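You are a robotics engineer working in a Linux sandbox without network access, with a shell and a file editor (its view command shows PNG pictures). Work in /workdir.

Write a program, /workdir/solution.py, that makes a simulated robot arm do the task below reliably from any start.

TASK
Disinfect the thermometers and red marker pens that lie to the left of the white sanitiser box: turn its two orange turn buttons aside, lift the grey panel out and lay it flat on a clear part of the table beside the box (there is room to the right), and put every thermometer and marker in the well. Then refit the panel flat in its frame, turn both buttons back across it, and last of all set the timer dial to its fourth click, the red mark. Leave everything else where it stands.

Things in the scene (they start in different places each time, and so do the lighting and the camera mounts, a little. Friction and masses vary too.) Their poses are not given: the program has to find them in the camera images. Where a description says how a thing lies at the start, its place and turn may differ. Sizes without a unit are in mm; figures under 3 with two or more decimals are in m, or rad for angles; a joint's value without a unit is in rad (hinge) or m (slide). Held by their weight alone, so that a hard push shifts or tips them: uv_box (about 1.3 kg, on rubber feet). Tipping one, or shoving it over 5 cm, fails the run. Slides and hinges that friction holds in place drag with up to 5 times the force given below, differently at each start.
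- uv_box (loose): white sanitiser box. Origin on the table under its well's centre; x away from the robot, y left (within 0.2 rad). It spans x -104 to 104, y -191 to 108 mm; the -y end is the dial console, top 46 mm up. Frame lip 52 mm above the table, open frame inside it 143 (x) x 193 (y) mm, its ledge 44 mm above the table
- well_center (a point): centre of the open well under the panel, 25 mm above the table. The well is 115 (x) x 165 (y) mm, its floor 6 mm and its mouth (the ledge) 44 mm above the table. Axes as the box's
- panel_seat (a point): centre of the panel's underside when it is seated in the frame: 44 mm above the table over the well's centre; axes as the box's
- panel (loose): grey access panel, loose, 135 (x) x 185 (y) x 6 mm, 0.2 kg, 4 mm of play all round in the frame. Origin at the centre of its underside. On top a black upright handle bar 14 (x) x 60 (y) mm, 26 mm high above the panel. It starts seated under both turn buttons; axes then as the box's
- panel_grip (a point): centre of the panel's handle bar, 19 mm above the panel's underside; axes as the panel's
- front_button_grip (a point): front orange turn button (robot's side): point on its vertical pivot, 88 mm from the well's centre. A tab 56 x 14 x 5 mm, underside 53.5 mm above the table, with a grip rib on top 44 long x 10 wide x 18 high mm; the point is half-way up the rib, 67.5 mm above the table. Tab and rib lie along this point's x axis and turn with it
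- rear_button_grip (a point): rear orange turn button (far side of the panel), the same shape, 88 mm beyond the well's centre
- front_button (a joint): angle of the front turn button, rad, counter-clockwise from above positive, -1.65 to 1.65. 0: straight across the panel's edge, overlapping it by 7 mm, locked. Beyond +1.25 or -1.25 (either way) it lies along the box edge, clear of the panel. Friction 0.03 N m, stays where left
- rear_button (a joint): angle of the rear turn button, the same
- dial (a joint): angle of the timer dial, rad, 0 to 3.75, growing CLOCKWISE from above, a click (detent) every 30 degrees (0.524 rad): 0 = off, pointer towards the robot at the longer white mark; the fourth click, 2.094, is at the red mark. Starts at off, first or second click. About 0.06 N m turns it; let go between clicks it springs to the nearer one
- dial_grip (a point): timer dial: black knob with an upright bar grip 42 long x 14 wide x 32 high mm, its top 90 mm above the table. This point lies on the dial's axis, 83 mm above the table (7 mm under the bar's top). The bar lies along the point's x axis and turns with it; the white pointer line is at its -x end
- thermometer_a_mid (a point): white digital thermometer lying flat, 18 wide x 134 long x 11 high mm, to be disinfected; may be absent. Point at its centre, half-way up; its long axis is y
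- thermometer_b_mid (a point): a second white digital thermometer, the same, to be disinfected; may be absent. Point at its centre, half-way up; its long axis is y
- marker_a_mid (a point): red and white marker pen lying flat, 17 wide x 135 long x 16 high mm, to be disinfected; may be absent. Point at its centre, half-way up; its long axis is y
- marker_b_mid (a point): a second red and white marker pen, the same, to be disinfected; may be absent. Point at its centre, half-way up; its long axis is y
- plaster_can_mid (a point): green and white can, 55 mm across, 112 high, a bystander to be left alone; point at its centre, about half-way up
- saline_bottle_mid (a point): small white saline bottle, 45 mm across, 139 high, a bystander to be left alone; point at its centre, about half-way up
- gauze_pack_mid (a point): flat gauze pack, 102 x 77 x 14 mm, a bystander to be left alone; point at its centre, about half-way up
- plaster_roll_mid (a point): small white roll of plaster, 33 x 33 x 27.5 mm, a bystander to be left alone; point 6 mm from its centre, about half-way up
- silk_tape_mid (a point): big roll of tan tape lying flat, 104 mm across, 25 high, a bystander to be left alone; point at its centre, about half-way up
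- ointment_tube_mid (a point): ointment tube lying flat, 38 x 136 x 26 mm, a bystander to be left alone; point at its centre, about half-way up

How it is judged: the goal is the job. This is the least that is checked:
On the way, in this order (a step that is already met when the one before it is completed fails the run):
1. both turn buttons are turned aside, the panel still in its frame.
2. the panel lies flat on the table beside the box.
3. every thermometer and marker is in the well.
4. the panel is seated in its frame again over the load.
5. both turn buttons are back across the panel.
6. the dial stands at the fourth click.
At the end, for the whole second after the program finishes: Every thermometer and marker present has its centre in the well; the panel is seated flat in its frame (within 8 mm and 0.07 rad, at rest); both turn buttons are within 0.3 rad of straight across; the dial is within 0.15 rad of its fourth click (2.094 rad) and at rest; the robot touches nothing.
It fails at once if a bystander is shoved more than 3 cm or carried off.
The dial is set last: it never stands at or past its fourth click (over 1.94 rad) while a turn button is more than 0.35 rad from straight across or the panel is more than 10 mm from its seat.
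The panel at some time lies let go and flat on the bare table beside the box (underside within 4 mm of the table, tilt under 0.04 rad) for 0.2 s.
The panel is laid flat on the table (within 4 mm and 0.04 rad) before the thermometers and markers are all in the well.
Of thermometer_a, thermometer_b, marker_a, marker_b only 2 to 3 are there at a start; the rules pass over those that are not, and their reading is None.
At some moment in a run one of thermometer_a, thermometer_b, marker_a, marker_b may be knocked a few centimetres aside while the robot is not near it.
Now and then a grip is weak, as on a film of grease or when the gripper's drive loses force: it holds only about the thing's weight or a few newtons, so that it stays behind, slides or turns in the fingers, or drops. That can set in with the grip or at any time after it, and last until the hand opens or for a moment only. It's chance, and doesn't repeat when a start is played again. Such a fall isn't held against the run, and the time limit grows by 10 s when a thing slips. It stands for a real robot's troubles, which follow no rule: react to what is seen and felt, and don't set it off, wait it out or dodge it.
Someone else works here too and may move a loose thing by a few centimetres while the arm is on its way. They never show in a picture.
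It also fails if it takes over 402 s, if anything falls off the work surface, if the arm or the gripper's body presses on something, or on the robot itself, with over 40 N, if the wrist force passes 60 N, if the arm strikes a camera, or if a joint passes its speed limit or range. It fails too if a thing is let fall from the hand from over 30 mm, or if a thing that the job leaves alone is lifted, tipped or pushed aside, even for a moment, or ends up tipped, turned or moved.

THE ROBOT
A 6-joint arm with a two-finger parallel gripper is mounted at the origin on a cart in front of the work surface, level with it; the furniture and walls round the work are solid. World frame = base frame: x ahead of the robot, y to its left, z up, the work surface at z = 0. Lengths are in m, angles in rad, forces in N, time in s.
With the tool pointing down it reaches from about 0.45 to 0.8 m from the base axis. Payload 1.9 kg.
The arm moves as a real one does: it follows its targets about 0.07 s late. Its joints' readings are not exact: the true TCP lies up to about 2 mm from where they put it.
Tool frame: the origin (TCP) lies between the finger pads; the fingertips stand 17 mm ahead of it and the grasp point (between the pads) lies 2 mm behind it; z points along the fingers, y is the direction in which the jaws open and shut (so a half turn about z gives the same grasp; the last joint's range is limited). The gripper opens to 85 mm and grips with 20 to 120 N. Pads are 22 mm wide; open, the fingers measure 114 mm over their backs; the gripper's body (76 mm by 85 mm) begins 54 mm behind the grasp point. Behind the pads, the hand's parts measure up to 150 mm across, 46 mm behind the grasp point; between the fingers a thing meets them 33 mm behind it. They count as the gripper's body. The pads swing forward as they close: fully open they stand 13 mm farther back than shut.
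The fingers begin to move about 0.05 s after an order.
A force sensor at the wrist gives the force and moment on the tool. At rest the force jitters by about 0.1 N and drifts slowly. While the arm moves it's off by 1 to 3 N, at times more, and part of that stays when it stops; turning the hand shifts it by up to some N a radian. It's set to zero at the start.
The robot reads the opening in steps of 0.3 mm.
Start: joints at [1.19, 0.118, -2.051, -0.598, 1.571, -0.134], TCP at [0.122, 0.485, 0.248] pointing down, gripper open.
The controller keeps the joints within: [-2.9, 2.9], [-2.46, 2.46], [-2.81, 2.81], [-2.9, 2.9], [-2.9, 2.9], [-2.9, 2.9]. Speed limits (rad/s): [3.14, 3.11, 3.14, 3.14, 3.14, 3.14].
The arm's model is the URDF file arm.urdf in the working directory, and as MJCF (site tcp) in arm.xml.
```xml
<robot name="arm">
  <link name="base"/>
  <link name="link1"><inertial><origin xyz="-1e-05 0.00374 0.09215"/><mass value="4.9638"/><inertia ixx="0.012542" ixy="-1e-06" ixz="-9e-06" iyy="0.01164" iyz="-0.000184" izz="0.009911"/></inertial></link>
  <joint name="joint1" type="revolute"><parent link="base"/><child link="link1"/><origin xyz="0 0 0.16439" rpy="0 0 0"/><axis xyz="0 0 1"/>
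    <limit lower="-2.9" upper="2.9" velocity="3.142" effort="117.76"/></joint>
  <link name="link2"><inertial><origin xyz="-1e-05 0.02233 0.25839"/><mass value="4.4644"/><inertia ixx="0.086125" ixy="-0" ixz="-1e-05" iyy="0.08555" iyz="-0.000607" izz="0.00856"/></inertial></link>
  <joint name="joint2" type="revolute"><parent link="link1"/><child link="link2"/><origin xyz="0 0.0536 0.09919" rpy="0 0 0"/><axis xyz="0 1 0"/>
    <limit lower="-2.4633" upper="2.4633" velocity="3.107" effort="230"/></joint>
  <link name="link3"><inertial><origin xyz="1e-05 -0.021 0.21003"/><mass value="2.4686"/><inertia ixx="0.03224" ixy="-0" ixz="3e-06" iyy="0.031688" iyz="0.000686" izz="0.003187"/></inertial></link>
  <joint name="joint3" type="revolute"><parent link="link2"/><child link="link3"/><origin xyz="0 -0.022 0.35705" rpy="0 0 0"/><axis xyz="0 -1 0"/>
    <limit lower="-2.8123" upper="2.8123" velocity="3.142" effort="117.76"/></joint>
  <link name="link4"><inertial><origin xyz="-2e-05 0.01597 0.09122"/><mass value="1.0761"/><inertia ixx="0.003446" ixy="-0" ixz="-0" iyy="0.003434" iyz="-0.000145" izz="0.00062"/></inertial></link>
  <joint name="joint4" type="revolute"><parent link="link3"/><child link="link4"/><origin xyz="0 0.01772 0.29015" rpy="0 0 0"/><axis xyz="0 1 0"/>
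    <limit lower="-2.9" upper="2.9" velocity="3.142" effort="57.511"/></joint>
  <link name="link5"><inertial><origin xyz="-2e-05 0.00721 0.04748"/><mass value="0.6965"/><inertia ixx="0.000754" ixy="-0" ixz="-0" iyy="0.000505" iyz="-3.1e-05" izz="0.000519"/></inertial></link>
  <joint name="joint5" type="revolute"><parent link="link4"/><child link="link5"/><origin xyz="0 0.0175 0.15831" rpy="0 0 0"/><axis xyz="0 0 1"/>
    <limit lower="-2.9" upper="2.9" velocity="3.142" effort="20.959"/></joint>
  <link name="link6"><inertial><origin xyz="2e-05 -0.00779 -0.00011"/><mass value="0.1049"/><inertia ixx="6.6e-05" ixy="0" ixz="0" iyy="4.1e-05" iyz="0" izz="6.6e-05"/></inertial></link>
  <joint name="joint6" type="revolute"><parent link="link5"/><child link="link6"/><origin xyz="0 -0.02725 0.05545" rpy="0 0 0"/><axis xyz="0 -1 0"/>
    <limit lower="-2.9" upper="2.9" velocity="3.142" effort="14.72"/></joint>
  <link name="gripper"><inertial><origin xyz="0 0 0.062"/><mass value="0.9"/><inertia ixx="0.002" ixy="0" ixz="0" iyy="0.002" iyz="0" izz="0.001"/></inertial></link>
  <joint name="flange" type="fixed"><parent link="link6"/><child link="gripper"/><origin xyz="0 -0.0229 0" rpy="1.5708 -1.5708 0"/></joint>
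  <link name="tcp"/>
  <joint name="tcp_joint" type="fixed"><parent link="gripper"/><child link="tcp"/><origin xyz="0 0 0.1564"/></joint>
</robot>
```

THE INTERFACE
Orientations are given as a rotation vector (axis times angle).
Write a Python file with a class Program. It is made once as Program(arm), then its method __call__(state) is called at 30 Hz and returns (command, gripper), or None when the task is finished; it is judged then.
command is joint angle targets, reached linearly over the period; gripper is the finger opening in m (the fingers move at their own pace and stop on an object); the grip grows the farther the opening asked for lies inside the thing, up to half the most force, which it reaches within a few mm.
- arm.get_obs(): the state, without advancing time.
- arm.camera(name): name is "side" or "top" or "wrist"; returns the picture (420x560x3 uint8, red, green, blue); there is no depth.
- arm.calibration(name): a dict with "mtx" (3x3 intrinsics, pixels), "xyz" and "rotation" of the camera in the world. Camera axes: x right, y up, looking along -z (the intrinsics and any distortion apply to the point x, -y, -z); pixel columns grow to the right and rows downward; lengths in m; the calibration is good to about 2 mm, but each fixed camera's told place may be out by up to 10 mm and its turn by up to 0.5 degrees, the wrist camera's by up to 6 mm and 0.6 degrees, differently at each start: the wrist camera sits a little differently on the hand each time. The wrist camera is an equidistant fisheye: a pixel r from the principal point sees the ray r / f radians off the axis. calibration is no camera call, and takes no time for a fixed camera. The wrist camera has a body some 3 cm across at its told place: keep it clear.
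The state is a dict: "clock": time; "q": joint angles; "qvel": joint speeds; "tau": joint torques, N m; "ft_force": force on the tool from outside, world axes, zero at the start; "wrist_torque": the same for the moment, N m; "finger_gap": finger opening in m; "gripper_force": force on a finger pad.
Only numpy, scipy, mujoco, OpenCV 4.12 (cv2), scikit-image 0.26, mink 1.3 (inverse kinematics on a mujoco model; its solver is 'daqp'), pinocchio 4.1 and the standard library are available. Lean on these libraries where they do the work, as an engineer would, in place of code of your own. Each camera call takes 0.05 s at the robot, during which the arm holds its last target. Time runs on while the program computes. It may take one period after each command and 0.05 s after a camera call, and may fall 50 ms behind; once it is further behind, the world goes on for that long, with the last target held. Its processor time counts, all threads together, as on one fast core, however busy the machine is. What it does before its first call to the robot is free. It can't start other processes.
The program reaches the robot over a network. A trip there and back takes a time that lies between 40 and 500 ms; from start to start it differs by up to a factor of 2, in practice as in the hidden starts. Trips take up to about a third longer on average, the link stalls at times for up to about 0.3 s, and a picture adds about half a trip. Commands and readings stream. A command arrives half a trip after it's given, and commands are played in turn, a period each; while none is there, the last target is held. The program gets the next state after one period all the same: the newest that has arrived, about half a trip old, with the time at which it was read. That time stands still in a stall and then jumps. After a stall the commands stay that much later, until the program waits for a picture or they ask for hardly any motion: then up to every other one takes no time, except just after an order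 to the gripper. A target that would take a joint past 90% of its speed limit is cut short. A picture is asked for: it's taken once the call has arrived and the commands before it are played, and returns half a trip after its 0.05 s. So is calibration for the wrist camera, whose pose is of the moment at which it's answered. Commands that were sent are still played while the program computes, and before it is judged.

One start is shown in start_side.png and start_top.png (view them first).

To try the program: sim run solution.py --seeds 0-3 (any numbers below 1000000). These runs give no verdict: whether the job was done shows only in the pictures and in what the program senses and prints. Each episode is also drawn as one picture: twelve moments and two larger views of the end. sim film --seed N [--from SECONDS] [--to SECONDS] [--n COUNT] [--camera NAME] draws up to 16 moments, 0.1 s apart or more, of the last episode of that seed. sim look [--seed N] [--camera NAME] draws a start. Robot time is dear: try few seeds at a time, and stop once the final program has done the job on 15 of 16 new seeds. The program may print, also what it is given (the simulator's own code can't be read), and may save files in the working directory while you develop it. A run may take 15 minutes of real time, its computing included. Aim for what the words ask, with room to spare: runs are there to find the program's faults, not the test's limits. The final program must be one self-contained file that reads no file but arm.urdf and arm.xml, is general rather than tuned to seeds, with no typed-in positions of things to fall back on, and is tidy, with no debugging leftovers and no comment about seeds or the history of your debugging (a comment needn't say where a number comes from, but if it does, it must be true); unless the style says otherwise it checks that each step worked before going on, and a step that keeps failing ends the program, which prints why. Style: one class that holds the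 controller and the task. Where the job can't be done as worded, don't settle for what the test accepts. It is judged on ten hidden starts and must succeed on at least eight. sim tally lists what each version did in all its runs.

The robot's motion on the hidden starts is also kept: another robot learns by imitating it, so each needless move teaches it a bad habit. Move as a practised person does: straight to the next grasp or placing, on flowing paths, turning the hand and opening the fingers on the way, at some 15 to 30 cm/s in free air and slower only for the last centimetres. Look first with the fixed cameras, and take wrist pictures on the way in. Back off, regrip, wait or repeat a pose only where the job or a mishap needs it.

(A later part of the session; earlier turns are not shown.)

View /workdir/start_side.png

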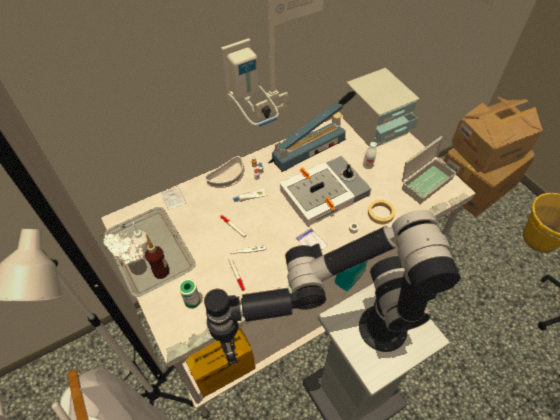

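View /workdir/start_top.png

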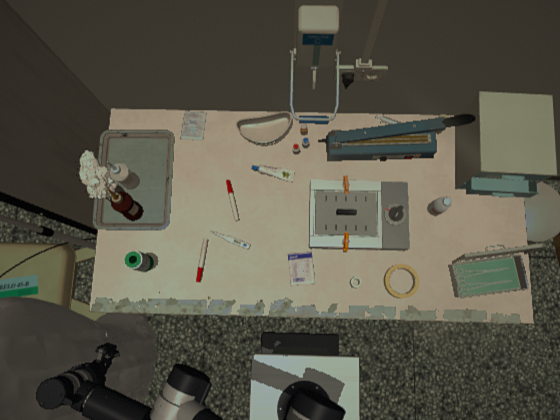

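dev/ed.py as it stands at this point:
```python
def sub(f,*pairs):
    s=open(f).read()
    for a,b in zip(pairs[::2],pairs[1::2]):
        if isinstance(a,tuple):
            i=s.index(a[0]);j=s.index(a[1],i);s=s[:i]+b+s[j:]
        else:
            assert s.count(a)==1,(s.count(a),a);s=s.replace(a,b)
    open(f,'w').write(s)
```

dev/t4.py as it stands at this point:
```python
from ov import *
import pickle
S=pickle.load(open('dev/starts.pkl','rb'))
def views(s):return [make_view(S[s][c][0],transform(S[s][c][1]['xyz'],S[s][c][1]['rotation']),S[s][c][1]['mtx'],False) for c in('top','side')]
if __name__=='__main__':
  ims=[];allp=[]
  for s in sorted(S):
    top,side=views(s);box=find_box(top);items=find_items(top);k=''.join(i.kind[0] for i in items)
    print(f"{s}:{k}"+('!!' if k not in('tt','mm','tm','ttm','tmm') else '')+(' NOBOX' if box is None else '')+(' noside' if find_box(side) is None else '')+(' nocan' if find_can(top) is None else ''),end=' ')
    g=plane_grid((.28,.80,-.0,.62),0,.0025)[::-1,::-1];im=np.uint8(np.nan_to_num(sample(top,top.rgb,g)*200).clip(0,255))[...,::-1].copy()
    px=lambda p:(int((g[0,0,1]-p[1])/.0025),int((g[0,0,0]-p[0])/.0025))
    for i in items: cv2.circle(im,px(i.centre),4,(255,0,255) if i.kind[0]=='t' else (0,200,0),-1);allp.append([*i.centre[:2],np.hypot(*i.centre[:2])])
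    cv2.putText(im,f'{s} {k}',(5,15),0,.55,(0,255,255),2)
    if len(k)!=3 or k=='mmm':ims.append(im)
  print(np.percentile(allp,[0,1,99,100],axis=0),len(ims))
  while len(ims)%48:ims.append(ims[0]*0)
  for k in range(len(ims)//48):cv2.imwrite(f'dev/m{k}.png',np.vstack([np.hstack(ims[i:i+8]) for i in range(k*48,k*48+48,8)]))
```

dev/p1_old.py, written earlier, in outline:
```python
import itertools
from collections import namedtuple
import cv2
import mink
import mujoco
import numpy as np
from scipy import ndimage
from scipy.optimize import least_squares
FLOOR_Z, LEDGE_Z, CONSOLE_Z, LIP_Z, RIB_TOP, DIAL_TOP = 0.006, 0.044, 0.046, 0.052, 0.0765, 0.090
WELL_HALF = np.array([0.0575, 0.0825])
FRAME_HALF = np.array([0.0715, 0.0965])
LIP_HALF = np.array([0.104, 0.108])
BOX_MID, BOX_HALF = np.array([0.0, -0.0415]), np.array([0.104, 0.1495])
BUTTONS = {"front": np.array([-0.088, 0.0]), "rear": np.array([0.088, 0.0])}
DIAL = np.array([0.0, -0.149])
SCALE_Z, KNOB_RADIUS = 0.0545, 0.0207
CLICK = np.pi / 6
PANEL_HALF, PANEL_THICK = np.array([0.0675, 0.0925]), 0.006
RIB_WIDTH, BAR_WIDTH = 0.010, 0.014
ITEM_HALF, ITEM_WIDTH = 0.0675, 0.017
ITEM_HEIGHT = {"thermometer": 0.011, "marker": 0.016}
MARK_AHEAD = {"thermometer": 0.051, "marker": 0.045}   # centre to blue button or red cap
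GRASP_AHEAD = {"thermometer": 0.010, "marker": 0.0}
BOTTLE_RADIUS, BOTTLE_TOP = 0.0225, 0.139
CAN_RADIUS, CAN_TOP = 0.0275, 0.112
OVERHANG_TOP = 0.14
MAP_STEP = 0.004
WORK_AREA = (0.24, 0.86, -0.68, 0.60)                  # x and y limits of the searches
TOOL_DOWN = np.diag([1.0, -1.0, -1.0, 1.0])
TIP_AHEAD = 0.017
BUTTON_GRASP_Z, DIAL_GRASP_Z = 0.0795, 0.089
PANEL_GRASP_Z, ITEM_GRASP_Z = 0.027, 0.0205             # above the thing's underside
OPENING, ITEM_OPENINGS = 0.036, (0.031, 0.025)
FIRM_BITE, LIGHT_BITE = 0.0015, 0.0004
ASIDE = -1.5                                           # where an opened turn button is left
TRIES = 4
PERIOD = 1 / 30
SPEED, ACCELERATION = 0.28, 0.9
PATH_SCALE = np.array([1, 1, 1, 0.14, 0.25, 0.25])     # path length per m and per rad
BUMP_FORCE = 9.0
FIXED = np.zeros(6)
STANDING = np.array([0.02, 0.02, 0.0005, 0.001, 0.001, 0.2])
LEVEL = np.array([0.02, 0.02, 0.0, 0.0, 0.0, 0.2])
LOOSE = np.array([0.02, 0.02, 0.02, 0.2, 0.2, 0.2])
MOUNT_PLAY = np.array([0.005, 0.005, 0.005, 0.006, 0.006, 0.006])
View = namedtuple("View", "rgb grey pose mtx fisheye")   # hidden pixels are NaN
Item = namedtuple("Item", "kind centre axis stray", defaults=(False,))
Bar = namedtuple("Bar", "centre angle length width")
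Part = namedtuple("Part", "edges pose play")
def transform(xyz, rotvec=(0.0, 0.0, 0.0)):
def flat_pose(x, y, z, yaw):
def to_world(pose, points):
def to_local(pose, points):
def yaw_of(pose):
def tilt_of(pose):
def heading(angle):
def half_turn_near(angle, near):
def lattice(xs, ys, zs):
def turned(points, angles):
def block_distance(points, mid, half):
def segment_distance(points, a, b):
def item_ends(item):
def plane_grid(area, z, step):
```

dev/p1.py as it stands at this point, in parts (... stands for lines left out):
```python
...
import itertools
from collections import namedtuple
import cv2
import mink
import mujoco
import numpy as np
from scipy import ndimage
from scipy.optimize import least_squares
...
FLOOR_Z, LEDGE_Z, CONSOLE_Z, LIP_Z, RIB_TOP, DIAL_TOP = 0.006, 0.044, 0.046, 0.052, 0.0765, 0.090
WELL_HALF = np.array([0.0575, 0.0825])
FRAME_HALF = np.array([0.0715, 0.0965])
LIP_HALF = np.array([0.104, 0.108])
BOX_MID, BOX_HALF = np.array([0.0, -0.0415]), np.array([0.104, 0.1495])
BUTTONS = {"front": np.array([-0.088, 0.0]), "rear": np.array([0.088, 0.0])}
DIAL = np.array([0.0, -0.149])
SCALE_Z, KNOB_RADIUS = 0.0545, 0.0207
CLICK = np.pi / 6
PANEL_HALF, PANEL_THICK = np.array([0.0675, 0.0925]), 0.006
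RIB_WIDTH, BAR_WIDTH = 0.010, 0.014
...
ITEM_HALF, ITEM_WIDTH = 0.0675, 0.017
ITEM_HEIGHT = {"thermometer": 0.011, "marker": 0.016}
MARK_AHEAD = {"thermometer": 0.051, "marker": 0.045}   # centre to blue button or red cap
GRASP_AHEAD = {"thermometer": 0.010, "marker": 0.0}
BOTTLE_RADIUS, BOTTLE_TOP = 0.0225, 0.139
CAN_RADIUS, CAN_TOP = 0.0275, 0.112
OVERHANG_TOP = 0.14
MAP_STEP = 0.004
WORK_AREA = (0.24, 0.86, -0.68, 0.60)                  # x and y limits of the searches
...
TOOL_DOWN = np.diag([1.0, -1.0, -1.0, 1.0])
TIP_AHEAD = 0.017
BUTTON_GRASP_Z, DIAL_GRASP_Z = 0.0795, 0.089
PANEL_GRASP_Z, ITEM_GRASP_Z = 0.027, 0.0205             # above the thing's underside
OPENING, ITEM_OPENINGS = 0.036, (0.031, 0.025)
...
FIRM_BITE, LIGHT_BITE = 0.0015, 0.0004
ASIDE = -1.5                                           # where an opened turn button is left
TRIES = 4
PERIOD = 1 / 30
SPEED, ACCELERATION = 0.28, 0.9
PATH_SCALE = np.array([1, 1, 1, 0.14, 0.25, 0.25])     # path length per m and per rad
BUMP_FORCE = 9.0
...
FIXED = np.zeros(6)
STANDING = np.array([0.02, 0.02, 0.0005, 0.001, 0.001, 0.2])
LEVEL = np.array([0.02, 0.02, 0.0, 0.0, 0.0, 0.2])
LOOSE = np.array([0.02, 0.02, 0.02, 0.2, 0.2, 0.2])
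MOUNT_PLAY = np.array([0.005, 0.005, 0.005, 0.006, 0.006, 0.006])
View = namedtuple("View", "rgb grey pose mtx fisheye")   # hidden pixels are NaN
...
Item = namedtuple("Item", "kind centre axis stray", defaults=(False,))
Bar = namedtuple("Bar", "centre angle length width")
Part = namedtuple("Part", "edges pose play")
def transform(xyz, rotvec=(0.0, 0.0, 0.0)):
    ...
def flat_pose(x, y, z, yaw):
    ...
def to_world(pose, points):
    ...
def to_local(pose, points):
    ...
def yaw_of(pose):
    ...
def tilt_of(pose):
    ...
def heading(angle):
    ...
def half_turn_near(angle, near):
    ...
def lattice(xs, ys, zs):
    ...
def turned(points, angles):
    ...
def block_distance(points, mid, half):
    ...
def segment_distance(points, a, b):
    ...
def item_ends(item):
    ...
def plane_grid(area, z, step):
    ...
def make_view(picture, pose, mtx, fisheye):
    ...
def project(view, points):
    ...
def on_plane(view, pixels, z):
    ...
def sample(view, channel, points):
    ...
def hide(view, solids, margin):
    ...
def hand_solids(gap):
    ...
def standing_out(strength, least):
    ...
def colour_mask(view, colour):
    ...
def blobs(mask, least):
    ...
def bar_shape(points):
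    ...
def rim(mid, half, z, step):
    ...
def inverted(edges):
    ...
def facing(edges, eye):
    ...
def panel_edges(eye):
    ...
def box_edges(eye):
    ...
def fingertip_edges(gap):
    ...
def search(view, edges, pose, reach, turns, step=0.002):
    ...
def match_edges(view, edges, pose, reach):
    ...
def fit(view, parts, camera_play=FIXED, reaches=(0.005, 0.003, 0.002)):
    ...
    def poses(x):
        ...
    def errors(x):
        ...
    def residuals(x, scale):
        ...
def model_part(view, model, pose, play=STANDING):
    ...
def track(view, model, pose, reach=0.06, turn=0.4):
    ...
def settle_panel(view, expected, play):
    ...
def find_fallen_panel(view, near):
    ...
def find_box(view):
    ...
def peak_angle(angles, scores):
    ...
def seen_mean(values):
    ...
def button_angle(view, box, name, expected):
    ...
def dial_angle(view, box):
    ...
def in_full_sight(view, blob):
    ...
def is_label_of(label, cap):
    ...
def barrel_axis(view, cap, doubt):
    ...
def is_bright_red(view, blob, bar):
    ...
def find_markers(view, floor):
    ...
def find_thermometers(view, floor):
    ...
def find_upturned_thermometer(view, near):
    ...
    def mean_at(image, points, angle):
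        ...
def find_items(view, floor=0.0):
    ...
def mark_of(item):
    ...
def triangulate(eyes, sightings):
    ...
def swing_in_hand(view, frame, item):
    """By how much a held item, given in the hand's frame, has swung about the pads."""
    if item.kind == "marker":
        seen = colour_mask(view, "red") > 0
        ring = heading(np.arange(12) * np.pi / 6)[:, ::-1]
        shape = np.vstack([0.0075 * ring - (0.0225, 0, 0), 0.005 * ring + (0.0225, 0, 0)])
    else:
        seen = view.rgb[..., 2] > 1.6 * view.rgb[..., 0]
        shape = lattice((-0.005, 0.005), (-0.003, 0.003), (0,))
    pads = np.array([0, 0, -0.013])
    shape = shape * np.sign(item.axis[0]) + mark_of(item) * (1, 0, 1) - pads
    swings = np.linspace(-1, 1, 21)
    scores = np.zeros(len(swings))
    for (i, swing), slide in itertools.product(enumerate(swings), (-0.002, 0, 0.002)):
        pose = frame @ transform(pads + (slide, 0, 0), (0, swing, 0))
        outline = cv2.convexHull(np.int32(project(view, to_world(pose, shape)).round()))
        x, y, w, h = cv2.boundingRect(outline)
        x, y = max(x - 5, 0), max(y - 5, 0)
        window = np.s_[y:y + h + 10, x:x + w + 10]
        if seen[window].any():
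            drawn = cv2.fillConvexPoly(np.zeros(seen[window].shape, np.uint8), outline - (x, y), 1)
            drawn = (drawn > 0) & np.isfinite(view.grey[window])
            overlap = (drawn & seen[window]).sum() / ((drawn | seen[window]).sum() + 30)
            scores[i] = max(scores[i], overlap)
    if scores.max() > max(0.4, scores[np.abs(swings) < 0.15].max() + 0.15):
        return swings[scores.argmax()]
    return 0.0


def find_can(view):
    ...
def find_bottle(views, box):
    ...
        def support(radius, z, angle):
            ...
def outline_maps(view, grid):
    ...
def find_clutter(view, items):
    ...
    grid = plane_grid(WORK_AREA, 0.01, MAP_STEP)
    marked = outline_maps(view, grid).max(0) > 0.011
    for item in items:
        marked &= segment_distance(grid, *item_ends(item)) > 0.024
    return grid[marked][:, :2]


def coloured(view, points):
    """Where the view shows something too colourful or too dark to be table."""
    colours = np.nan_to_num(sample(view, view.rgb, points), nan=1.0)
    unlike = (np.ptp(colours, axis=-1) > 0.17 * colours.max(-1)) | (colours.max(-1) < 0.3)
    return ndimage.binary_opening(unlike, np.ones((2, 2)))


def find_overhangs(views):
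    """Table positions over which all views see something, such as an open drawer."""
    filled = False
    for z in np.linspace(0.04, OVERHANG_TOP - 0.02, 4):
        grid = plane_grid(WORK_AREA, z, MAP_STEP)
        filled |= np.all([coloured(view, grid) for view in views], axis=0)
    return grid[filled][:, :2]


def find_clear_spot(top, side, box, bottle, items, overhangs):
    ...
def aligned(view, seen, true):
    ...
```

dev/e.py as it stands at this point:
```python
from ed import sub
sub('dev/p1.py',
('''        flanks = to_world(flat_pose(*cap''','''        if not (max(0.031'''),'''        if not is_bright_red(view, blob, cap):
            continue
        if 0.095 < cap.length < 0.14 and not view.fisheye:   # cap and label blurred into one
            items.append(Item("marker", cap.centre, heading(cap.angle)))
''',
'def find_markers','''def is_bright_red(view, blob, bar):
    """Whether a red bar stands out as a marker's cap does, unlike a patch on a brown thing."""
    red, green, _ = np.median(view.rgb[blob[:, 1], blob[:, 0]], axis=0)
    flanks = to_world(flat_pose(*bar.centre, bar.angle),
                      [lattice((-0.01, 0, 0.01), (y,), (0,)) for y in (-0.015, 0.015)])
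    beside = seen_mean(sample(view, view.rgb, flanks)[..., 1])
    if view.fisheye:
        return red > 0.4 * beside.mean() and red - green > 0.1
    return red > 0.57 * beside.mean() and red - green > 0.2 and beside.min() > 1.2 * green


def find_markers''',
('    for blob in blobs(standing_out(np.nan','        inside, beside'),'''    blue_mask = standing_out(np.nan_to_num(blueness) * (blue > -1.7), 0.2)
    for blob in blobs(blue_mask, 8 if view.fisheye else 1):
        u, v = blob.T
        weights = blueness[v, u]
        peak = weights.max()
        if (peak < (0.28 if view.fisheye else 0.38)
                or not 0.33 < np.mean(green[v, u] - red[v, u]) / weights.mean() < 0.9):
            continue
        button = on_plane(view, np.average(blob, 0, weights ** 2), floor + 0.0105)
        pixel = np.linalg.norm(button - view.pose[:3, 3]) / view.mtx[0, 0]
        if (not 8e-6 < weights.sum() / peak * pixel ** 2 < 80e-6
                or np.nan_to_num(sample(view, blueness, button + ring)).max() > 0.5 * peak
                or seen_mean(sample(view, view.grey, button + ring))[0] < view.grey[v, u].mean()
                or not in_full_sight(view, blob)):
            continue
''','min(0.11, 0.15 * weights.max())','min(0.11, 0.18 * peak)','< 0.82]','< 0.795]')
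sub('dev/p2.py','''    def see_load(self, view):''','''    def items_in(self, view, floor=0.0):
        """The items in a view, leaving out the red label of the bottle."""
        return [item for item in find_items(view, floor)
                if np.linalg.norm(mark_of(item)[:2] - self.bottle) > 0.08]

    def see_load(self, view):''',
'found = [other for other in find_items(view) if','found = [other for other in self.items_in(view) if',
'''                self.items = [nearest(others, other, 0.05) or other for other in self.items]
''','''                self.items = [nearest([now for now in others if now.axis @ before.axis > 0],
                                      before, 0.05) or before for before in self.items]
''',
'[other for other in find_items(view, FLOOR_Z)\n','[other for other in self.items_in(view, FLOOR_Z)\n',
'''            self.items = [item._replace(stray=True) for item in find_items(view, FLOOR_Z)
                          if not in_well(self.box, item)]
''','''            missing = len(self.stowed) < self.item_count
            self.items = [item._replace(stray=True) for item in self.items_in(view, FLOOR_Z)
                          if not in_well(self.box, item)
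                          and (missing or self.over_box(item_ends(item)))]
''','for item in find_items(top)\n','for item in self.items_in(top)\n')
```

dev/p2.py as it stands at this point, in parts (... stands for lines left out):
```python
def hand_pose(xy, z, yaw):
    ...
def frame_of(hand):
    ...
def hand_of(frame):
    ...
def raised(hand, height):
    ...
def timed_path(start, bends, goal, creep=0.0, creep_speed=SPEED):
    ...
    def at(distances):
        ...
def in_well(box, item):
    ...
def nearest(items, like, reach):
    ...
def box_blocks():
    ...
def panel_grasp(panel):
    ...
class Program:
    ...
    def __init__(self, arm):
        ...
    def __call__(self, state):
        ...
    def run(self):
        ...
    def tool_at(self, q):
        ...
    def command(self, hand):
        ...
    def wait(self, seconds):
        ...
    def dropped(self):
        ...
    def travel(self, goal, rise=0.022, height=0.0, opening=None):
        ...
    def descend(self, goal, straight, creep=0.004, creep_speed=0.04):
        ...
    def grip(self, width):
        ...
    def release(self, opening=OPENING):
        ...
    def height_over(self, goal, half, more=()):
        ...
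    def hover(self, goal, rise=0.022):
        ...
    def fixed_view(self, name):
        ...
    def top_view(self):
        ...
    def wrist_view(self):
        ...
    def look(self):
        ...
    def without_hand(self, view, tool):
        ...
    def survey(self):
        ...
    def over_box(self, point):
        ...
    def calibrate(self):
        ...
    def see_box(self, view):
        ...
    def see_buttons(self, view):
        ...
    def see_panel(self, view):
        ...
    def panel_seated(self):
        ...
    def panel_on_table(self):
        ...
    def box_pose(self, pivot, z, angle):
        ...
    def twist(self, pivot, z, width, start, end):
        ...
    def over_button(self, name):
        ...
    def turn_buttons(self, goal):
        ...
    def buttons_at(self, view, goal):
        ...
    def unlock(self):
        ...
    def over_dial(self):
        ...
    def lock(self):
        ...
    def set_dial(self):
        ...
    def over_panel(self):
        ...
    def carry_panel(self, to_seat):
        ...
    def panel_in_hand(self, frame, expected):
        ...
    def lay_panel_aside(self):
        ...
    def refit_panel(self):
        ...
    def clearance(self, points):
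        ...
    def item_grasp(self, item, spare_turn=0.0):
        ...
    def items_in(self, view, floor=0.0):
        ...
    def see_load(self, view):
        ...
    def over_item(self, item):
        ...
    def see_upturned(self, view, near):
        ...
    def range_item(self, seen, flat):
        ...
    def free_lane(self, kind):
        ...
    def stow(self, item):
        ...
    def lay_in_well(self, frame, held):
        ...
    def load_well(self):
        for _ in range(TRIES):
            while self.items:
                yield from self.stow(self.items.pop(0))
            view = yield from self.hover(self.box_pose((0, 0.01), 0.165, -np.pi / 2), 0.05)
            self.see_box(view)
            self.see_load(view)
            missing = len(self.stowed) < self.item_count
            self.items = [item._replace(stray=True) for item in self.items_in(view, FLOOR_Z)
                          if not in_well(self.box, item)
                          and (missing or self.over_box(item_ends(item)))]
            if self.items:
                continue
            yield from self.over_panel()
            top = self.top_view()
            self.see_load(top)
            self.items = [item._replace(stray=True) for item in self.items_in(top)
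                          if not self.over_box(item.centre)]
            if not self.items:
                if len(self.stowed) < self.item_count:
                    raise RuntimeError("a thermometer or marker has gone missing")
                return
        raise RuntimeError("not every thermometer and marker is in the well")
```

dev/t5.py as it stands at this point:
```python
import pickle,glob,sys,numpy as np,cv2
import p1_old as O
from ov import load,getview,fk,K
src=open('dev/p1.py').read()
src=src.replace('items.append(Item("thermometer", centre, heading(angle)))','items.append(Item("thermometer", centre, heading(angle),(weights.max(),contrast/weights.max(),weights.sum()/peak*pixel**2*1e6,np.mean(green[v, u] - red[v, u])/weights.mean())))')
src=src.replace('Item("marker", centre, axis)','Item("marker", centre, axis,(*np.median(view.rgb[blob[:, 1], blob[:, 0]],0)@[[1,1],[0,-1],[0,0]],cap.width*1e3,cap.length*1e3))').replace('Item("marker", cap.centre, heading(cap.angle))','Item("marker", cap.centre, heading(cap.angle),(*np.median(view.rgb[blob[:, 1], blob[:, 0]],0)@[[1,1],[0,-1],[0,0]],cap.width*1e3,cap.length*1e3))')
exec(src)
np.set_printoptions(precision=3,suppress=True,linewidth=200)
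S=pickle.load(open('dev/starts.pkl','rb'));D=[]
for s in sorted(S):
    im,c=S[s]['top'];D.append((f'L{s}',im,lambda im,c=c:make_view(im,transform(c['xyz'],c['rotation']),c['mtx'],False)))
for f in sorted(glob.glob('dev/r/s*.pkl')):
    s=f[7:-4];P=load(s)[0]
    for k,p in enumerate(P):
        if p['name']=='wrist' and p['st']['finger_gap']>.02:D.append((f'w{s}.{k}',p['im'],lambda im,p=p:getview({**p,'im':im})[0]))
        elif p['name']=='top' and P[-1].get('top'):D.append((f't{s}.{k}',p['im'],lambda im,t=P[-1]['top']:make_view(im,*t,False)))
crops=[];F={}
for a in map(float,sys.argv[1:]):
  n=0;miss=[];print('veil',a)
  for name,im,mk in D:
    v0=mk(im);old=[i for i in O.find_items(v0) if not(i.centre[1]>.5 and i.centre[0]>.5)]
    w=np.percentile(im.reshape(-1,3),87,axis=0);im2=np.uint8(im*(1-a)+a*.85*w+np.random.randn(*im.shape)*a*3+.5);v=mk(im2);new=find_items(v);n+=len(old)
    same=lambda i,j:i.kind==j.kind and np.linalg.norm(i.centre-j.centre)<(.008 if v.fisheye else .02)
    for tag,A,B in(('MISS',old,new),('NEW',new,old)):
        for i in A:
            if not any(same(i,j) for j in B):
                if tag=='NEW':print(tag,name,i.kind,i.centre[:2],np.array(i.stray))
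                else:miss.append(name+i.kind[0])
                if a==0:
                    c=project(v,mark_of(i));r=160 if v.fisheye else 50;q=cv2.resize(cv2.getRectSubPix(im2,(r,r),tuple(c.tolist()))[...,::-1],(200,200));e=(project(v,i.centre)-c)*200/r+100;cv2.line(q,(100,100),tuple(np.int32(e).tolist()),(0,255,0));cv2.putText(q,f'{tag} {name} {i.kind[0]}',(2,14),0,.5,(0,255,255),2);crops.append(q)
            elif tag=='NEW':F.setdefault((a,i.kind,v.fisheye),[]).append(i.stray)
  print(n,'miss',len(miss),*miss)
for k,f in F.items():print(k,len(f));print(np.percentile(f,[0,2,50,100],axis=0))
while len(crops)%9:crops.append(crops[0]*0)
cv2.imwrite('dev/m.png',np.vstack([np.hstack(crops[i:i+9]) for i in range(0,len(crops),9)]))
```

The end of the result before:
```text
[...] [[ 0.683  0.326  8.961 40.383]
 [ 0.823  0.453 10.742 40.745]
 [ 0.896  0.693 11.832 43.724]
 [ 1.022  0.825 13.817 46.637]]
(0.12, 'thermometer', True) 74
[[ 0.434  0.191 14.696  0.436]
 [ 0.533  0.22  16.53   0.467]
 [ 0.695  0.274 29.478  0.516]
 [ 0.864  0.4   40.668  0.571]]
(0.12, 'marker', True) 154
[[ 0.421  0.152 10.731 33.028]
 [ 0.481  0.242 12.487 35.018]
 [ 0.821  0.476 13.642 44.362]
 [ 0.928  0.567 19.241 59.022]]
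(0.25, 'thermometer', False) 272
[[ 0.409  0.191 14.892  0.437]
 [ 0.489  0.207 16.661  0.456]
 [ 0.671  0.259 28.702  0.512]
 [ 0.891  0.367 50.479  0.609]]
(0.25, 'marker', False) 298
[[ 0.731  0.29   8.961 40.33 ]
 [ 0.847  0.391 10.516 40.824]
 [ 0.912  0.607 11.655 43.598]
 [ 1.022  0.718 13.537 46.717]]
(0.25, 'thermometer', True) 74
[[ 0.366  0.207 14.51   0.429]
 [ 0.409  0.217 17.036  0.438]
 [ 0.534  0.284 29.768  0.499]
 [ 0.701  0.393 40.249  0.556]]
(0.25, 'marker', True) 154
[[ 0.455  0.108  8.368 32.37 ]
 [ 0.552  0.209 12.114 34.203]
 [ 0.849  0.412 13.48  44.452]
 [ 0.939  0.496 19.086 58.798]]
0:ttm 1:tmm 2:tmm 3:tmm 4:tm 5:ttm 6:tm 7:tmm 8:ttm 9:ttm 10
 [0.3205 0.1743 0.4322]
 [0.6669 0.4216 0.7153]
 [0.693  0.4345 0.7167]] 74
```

```bash
cd /workdir && cat > dev/e.py <<'E'
from ed import sub
sub('dev/p1.py','< 0.795]','< 0.78]',
'seen = view.rgb[..., 2] > 1.6 * view.rgb[..., 0]','seen = standing_out(np.nan_to_num(np.log(view.rgb[..., 2] / view.rgb[..., 0])), 0.3) > 0',
('def coloured','def find_overhangs'),'''def coloured(view, points):
    """Where the view shows something too colourful or too dark to be table."""
    colours = np.nan_to_num(sample(view, view.rgb, points), nan=1.0)
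    saturation = np.ptp(colours, axis=-1) / colours.max(-1)
    vivid, pale, dark = (ndimage.binary_opening(mask, np.ones((2, 2))) for mask in
                         (saturation > 0.17, saturation > 0.06, colours.max(-1) < 0.3))
    return ndimage.binary_dilation(vivid, np.ones((3, 3)), 10, pale) | dark


''')
sub('dev/p2.py','self.bottle) > 0.08]','self.bottle) > 0.11]','if not self.over_box(item.centre)]\n            if not','if not self.over_box(mark_of(item))]\n            if not')
E
PYTHONPATH=dev python3 dev/e.py
cat > dev/t6.py <<'E'
from t4 import *
import p1_old as O,glob
from multiprocessing import Pool
def one(s):
    top,side=views(s);box=find_box(top);side=aligned(side,find_box(side),box)
    items=find_items(top);can=find_can(top);bo=find_bottle([top,side],box);oh=find_overhangs([top,side]);spot=find_clear_spot(top,side,box,bo,items,oh)
    oo=O.find_overhangs([top,side]);so=O.find_clear_spot(top,side,box,bo,items,oo)
    g=plane_grid((.26,.86,-.68,.58),0,.0025)[::-1,::-1];im=np.uint8(np.nan_to_num(sample(top,top.rgb,g)*190).clip(0,255))[...,::-1].copy()
    px=lambda p:(int((g[0,0,1]-p[1])/.0025),int((g[0,0,0]-p[0])/.0025))
    for p in oh:cv2.circle(im,px(p),0,(0,0,255))
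    for p in oo:cv2.circle(im,px(p),0,(0,255,255))
    cv2.circle(im,px(bo),9,(0,0,255));cv2.circle(im,px(can),11,(0,0,255))
    for P,c in((so,(0,200,0)),(spot,(255,0,255))):
        if P is not None: cv2.polylines(im,[np.array([px(to_world(P,[*(PANEL_HALF*k),0])) for k in((1,1),(1,-1),(-1,-1),(-1,1))])],True,c)
    cv2.putText(im,str(s),(5,20),0,.7,(0,255,255),2)
    cls=lambda P:'N' if P is None else 'R' if to_local(box,P[:3,3])[1]<-.2 else 'L'
    return s,cls(so)+cls(spot),im,np.linalg.norm(can-O.find_can(top))
R=Pool(8).map(one,sorted(S));print([(r[0],r[1]) for r in R if r[1]!='RR'],np.sort([r[3] for r in R])[-8:])
pickle.dump(R,open('dev/spots.pkl','wb'))
ims=[r[2] for r in R if r[0] in(103,100)]+[r[2] for r in R if r[1]!='RR']+[r[2] for r in R[150:]]
cv2.imwrite('dev/m.png',np.vstack([np.hstack(ims[i:i+4]) for i in range(0,28,4)]))
d=[]
for f in sorted(glob.glob('dev/r/s*.pkl')):
    P=load(f[7:-4])[0]
    for k,p in enumerate(P[3:],3):
        v=getview(p)[0] if p['name']=='wrist' else make_view(p['im'],*p['top'],False) if p.get('top') else None
        for n in BUTTONS:
            if v is None or np.linalg.norm(fk(p['st']['q'])[:2,3]-p['box'][:2,3])>.16:continue
            a,b=O.button_angle(v,p['box'],n,-.75),button_angle(v,p['box'],n,-.75)
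            if (a is None)!=(b is None) or a and abs(a-b)>.05:print(f,k,p['name'],n,a,b)
            elif a:d.append(a-b)
print(len(d),np.std(d))
E
python3 dev/t6.py
```

View /workdir/dev/m.png

```text
[(44, 'LL'), (78, 'LL'), (92, 'LL'), (101, 'NN'), (111, 'LL'), (115, 'NN'), (130, 'NN'), (146, 'NN'), (168, 'NN')] [0.3241 0.3467 0.3477 0.3521 0.3532 0.3538 0.3542 0.3801]
dev/r/s1.pkl 10 wrist front -1.4633097141107325 -1.5141514146578117
dev/r/s100.pkl 17 wrist front -1.4474189819492906 -1.5063680384053288
dev/r/s100.pkl 18 wrist rear -1.3942446099539172 -1.4453253644310493
dev/r/s100.pkl 20 wrist rear -0.07415115427939867 -0.016783864432431628
dev/r/s100.pkl 22 wrist front -0.5705319558970032 -0.3864377325520074
dev/r/s101.pkl 22 wrist front -0.44178715684985637 -0.5144608236941615
dev/r/s103.pkl 14 wrist rear -1.5437192987313093 -1.482447091552614
dev/r/s103.pkl 15 wrist front -1.4186129273251087 -1.494064903313852
dev/r/s103.pkl 23 wrist front -1.4230162123811674 -1.483459728334577
dev/r/s103.pkl 27 wrist front -1.423803550345708 -1.4771995154625222
dev/r/s19.pkl 5 wrist rear None -1.423403929992336
dev/r/s19.pkl 23 wrist rear -1.518908824872014 -1.446214089368027
dev/r/s19.pkl 28 wrist front -0.150264932050316 -0.29962395622211346
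dev/r/s2.pkl 21 wrist front -0.4179554716984786 -0.5749314973819999
dev/r/s25.pkl 19 wrist front 0.141457560553075 -0.02092648932458374
dev/r/s29.pkl 23 wrist front -0.4163708586199881 -0.49939180363226576
dev/r/s44.pkl 21 wrist front -0.4818951111672831 -0.6269699248040581
373 0.013605769512628898
```

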